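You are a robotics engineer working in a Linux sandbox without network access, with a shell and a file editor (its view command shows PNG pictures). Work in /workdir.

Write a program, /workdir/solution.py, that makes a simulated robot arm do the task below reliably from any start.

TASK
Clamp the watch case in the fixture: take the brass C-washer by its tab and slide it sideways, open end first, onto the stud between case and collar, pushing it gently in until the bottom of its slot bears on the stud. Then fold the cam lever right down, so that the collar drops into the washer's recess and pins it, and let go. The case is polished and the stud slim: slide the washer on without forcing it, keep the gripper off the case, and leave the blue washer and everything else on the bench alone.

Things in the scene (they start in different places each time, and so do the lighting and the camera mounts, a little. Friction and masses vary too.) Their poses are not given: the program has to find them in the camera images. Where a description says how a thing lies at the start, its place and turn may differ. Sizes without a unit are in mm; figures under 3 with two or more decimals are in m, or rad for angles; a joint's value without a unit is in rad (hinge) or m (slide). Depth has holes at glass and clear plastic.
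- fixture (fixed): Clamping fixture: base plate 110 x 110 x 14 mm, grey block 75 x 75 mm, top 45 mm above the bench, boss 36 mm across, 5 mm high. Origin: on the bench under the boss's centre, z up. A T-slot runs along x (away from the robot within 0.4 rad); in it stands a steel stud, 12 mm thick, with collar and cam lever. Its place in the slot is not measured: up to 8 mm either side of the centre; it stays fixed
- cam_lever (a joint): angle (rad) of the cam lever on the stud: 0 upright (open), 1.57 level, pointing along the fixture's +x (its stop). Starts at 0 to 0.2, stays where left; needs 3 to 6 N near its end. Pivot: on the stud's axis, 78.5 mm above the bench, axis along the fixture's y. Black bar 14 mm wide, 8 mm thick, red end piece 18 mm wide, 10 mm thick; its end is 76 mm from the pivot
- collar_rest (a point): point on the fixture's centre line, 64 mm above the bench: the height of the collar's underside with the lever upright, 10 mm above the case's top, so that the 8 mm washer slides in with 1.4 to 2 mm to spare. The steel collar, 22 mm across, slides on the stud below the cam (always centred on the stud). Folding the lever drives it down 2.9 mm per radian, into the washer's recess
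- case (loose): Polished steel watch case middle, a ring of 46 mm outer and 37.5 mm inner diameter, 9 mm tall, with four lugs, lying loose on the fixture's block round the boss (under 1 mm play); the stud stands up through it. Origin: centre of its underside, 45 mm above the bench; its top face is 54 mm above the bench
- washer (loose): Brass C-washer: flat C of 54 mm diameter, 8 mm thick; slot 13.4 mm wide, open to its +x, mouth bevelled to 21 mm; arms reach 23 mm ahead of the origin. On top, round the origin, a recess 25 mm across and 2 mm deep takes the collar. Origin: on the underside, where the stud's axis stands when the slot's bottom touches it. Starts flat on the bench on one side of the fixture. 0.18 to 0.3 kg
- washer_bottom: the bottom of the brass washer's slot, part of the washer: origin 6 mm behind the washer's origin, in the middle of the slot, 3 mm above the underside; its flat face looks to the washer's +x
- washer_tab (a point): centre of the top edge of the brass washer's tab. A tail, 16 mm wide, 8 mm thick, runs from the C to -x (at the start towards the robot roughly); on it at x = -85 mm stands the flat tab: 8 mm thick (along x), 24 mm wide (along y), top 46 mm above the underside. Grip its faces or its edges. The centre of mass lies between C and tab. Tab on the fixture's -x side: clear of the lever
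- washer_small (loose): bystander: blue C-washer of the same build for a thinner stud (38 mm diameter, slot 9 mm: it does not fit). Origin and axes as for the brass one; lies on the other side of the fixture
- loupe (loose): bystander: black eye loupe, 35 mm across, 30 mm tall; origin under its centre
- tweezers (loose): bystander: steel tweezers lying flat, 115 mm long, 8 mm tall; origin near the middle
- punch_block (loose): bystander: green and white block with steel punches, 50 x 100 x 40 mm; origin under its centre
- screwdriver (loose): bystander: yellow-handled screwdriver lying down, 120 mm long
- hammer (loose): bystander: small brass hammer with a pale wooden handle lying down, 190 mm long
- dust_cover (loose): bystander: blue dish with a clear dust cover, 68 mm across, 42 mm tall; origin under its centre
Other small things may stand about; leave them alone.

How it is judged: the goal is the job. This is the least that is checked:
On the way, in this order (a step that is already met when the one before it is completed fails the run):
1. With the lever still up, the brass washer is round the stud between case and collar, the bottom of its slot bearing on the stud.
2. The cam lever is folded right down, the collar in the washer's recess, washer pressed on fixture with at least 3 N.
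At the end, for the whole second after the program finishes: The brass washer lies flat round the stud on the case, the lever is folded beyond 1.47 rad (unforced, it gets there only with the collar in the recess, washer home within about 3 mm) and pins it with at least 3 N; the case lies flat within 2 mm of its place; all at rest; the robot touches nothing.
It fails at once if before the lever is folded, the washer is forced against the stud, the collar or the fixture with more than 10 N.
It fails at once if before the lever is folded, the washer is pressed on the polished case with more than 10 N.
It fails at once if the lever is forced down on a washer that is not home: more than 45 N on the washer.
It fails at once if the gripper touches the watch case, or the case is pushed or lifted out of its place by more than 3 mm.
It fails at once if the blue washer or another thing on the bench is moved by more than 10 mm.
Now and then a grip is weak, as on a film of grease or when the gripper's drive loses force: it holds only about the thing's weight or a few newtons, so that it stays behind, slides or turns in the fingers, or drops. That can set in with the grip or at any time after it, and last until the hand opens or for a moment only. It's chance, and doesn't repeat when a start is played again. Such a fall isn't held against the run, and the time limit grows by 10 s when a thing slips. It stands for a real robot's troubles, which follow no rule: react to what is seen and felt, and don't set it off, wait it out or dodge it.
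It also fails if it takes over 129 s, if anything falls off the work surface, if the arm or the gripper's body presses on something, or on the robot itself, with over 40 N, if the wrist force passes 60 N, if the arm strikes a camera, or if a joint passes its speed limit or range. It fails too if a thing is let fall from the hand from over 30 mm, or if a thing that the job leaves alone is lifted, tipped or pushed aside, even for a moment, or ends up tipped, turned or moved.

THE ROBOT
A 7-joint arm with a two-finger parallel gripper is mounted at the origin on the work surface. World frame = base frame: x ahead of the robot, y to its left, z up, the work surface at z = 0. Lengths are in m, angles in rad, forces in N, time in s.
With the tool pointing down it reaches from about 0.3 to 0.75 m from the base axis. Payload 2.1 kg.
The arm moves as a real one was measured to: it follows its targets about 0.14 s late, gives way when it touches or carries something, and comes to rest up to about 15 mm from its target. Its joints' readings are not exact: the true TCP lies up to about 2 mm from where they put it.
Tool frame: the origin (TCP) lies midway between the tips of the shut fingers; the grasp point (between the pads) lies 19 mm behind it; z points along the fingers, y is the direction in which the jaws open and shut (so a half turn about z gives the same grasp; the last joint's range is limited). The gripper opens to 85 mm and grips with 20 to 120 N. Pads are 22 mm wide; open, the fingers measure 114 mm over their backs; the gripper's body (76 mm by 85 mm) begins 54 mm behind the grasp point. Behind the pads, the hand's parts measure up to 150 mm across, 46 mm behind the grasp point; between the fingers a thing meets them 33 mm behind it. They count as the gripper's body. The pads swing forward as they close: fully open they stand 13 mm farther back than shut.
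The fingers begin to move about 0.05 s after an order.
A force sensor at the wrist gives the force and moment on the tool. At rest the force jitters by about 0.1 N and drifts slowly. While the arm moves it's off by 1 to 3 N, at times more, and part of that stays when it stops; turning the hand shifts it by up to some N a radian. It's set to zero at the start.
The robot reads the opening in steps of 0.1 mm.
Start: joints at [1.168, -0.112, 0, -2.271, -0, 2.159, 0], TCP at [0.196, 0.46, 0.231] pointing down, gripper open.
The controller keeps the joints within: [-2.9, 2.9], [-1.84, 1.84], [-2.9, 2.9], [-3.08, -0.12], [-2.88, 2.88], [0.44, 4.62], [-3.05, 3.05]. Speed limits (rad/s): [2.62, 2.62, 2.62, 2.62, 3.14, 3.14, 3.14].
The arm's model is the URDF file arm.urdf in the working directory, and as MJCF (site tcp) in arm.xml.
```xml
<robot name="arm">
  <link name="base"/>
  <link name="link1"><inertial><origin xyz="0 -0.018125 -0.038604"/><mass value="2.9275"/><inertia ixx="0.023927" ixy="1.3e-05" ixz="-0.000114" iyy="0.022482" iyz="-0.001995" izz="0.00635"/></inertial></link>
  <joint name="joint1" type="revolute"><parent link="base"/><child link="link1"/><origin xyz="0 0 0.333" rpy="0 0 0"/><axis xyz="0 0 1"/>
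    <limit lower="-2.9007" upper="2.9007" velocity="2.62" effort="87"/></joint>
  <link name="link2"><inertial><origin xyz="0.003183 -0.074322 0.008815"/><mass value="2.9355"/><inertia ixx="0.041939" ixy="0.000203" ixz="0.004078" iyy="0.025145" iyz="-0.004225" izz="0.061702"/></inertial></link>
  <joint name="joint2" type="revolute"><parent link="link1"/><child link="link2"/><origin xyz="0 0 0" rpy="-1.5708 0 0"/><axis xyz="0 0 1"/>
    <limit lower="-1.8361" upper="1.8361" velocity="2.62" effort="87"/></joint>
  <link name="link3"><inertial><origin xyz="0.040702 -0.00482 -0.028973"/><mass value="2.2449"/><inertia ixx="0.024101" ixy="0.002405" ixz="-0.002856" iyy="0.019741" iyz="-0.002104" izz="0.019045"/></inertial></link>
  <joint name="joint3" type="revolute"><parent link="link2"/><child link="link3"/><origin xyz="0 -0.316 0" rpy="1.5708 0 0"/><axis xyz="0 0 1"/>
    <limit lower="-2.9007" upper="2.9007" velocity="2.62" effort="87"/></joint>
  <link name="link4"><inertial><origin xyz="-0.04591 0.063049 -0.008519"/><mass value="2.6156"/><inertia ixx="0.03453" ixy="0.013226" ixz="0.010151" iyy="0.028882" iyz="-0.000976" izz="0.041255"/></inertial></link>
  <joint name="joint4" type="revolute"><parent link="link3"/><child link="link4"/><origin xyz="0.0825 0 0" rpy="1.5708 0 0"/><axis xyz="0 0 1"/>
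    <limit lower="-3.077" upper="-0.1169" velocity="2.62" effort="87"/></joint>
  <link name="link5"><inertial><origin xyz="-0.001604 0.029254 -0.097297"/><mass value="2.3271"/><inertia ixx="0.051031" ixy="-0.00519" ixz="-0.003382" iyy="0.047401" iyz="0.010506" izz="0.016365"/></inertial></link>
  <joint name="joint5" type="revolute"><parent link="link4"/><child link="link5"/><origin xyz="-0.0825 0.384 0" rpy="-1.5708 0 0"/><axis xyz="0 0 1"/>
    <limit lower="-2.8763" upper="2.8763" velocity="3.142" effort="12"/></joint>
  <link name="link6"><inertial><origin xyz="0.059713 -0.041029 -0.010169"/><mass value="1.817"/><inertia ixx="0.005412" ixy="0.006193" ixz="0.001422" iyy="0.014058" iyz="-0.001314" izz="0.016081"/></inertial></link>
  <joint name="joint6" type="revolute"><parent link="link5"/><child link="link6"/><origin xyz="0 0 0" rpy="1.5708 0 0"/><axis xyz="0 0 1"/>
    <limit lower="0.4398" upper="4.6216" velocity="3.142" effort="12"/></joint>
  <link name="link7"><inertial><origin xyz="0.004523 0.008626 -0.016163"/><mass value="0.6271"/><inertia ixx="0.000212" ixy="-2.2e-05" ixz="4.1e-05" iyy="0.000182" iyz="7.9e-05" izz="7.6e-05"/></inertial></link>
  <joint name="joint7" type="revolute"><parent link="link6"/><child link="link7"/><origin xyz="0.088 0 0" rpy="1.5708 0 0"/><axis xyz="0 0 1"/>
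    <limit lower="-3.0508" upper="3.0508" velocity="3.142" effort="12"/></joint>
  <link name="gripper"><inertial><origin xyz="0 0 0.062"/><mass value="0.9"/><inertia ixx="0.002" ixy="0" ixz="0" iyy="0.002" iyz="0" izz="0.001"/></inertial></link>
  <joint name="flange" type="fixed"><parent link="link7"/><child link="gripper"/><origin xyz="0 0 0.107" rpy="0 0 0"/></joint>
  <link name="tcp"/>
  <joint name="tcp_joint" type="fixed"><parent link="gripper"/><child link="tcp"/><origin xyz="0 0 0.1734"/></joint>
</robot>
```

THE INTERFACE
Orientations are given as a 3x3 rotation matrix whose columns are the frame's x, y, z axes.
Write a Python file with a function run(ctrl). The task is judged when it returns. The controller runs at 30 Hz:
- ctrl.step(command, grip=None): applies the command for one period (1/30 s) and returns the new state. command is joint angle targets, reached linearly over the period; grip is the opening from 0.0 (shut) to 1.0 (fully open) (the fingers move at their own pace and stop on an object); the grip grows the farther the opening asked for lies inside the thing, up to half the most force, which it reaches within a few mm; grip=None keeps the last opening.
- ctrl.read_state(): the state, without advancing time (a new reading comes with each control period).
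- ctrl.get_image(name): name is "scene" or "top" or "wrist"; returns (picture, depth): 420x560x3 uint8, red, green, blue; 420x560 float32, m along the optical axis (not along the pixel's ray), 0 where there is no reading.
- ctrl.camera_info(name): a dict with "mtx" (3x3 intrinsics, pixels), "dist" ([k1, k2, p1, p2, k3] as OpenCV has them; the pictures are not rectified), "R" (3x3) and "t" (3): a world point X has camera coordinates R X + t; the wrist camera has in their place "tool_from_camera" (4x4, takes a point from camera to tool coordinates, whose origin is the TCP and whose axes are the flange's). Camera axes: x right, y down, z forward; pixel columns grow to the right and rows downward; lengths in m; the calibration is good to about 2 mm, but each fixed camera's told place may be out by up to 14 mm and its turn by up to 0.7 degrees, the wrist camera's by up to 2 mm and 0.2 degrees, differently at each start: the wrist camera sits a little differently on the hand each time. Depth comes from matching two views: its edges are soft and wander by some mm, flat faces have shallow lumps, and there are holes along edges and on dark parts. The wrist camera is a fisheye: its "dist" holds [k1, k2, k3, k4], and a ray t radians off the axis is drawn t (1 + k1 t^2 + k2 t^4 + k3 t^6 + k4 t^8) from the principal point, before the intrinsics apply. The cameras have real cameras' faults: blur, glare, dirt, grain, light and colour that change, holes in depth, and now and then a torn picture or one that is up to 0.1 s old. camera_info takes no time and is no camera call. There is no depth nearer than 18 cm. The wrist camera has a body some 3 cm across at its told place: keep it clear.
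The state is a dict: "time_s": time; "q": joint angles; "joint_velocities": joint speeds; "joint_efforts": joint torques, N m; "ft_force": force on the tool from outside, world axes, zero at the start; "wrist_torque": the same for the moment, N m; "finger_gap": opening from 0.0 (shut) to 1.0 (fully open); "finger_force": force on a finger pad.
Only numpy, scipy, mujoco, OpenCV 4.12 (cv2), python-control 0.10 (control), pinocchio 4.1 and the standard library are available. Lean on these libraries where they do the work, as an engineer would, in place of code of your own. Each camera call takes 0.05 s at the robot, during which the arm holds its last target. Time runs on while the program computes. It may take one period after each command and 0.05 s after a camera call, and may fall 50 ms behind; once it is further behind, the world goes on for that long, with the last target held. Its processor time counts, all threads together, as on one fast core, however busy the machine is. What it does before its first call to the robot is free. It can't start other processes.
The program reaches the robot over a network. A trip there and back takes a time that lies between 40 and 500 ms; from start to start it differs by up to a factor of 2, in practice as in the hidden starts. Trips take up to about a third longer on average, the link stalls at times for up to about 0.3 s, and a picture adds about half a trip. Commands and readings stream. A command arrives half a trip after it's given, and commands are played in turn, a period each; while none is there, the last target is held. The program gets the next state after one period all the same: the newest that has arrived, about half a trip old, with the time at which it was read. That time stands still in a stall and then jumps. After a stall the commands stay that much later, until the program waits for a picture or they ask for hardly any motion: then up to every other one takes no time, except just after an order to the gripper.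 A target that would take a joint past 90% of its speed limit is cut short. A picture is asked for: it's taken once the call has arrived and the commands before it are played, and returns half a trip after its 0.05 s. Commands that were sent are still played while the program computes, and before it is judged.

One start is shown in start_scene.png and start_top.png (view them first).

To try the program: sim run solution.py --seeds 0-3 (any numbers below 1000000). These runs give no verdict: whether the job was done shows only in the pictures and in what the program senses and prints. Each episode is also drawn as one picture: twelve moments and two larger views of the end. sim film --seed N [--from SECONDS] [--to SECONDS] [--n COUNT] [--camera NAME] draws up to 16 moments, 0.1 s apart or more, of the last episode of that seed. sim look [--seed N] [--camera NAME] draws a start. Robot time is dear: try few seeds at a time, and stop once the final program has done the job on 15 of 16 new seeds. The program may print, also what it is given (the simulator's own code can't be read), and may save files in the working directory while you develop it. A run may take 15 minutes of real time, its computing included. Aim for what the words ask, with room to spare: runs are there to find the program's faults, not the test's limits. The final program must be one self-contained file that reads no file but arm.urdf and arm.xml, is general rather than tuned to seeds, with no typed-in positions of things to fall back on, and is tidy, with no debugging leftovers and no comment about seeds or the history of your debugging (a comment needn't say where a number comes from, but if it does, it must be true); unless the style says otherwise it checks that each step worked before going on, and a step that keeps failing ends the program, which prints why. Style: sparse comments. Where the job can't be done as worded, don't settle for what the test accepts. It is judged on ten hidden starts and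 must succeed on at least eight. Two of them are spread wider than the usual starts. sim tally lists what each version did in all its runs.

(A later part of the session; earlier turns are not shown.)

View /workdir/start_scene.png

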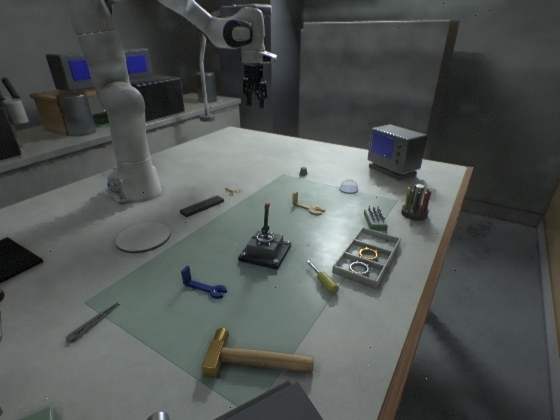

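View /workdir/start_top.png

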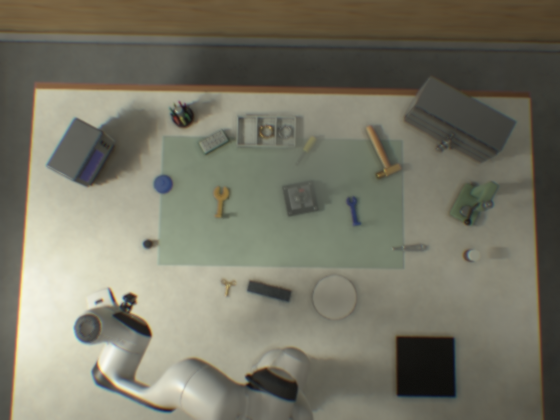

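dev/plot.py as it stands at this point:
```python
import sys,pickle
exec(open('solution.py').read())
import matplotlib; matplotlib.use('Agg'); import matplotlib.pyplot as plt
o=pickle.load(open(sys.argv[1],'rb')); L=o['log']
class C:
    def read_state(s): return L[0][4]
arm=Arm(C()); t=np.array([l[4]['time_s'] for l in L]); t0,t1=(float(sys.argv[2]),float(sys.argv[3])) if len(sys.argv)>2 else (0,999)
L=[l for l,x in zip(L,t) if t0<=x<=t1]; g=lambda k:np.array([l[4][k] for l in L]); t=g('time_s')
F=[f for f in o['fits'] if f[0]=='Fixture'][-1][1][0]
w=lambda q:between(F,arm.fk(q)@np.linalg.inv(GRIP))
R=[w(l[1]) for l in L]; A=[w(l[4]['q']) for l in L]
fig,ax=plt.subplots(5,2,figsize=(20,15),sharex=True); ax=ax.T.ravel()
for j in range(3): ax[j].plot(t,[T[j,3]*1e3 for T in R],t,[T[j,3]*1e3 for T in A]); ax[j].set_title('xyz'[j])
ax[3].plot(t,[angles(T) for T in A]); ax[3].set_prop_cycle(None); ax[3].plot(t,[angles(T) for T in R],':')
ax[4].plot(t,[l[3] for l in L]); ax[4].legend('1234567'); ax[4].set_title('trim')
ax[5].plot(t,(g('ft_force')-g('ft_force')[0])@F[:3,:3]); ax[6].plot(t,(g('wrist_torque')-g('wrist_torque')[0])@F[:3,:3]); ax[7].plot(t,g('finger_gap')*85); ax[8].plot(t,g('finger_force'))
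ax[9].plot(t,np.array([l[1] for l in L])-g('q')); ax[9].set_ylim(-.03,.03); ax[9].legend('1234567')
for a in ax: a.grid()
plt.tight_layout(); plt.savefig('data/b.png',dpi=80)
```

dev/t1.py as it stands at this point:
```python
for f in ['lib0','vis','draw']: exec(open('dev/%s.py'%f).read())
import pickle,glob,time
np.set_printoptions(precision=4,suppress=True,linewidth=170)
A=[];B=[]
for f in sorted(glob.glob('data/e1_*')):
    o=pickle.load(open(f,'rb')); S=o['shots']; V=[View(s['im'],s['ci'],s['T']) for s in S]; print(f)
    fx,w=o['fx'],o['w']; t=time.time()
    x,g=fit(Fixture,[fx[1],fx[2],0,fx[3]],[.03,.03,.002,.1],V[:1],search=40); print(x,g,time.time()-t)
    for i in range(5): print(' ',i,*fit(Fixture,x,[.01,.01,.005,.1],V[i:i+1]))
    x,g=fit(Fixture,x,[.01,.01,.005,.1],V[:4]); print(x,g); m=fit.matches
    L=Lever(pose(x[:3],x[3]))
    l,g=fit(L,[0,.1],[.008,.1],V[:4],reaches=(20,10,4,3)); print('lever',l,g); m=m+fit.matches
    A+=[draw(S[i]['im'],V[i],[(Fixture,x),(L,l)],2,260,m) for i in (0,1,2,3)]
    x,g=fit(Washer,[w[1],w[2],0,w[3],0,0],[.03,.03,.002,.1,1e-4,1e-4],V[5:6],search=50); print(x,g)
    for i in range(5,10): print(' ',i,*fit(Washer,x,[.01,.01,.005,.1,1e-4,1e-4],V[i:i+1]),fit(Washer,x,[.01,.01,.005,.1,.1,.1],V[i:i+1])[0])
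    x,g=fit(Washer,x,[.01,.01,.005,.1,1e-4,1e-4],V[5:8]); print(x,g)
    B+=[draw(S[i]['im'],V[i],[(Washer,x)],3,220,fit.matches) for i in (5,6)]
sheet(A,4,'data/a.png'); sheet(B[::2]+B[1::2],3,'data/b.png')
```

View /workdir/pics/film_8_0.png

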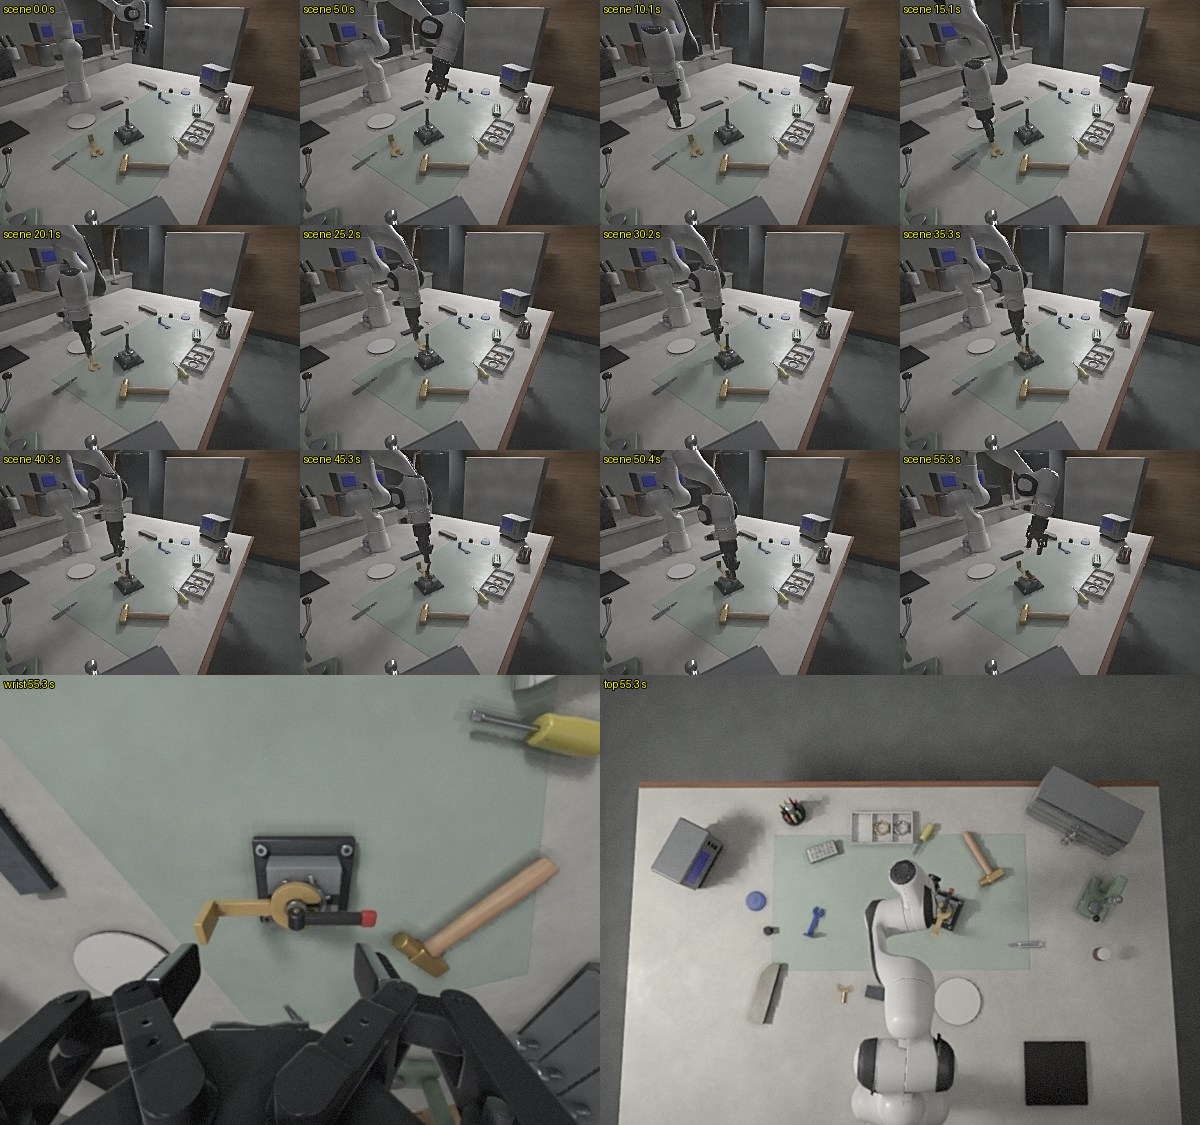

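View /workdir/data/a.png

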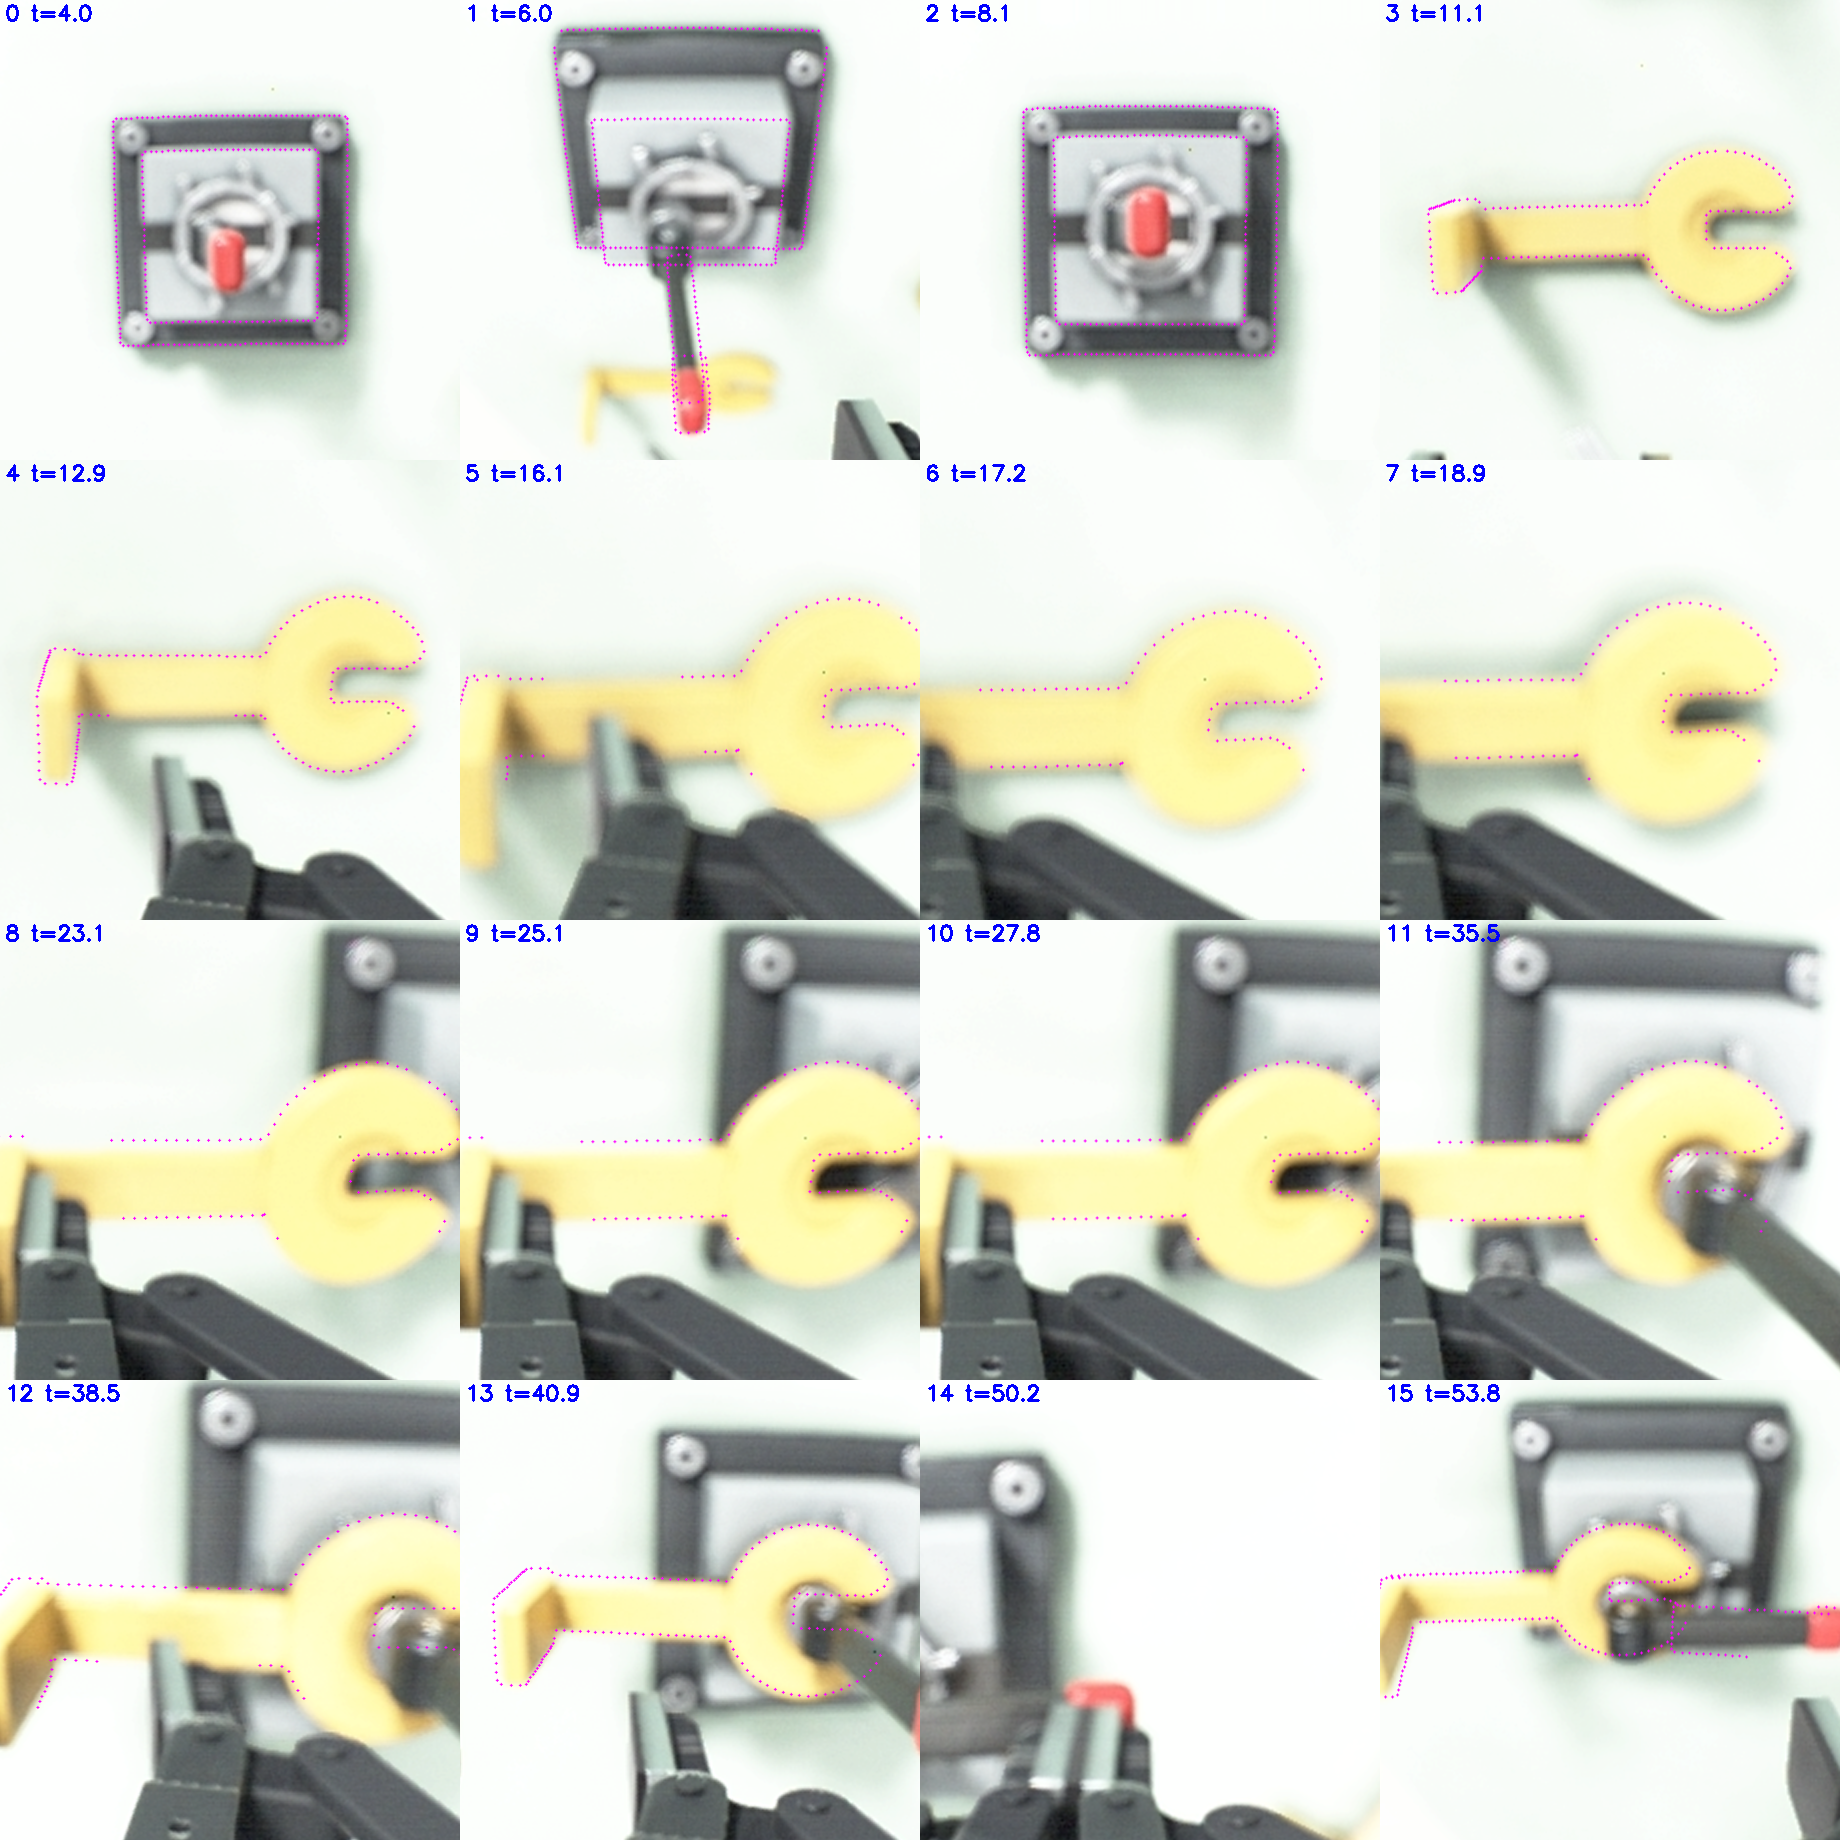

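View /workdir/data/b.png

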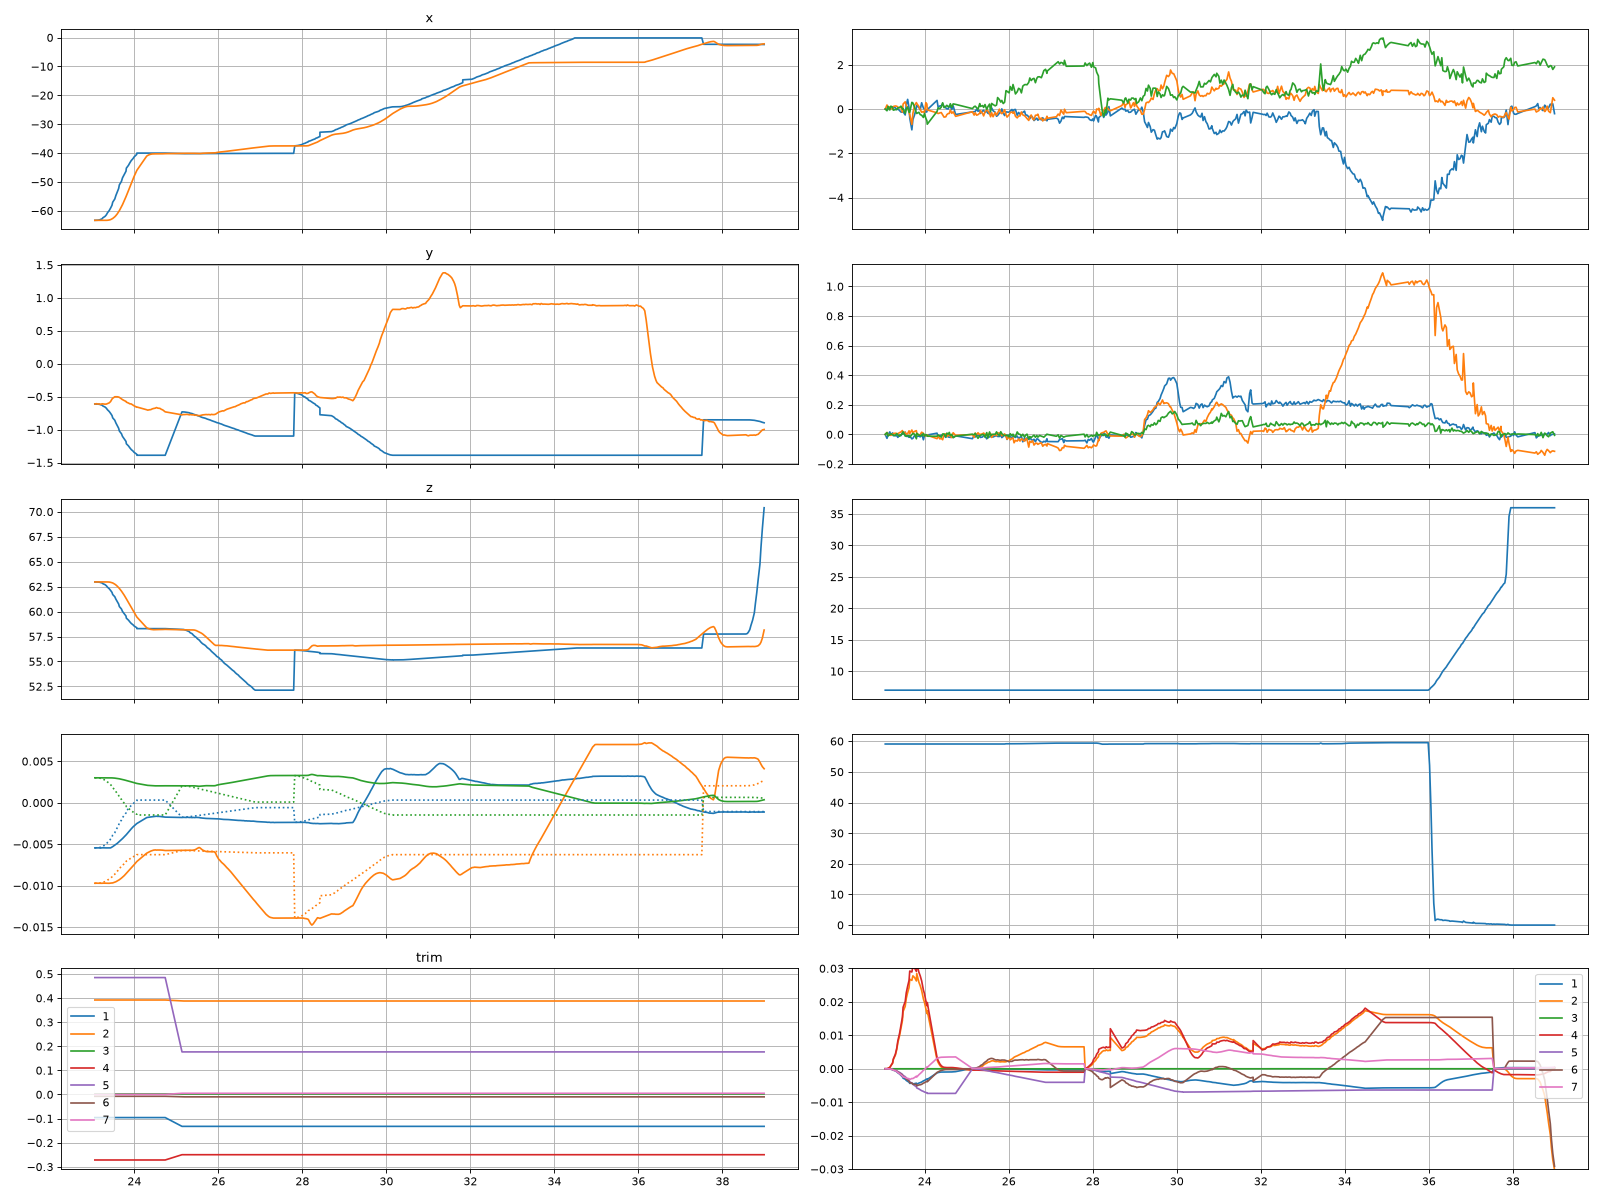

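```bash
cd /workdir; python dev/plot.py data/r_14504.pkl 13 19.5; cat > dev/a3.py <<'E'
import sys,pickle
exec(open('solution.py').read())
import matplotlib; matplotlib.use('Agg'); import matplotlib.pyplot as plt
o=pickle.load(open('data/r_14504.pkl','rb')); L=o['log']
class C:
    def read_state(s): return L[0][4]
arm=Arm(C()); M,D=arm.model,arm.data
fig,ax=plt.subplots(3,4,figsize=(20,13)); ax=ax.ravel()
g=lambda k:np.array([l[4][k] for l in L]); q=g('q');v=g('joint_velocities');t=g('time_s');tau=g('joint_efforts')
from scipy.signal import savgol_filter
tt=np.arange(t[0],16,1/30); f_=lambda a:np.stack([np.interp(tt,t,a[:,j]) for j in range(7)],1)
q,v,tau=f_(q),f_(v),f_(tau); acc=savgol_filter(v,7,2,deriv=1,delta=1/30,axis=0); R=[]
for i in range(len(q)):
    D.qpos[:]=q[i];D.qvel[:]=v[i];D.qacc[:]=acc[i]; mujoco.mj_inverse(M,D); R.append(tau[i]-D.qfrc_inverse)
R=np.array(R)
for j in range(7): ax[j].scatter(v[:,j],R[:,j],c=q[:,j],s=6); ax[j].grid()
V=[View(*a) for a,k in o['views']]
for i in (6,7,8,9,10,11):
    ax[7].plot(V[i].layers['brass'][215:235].mean(0)[330:520],label=str(i)); ax[8].plot(V[i].layers['brass'][180:340,405:415].mean(1));ax[9].plot(V[i].layers['brass'][200:320,335:350].mean(1)); ax[10].plot(V[i].layers['brass'][285:295].mean(0)[330:520])
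ax[7].legend(); ax[11].imshow(V[8].layers['brass'])
plt.tight_layout(); plt.savefig('data/a.png',dpi=80)
E
python dev/a3.py
```

View /workdir/data/a.png

View /workdir/data/b.png

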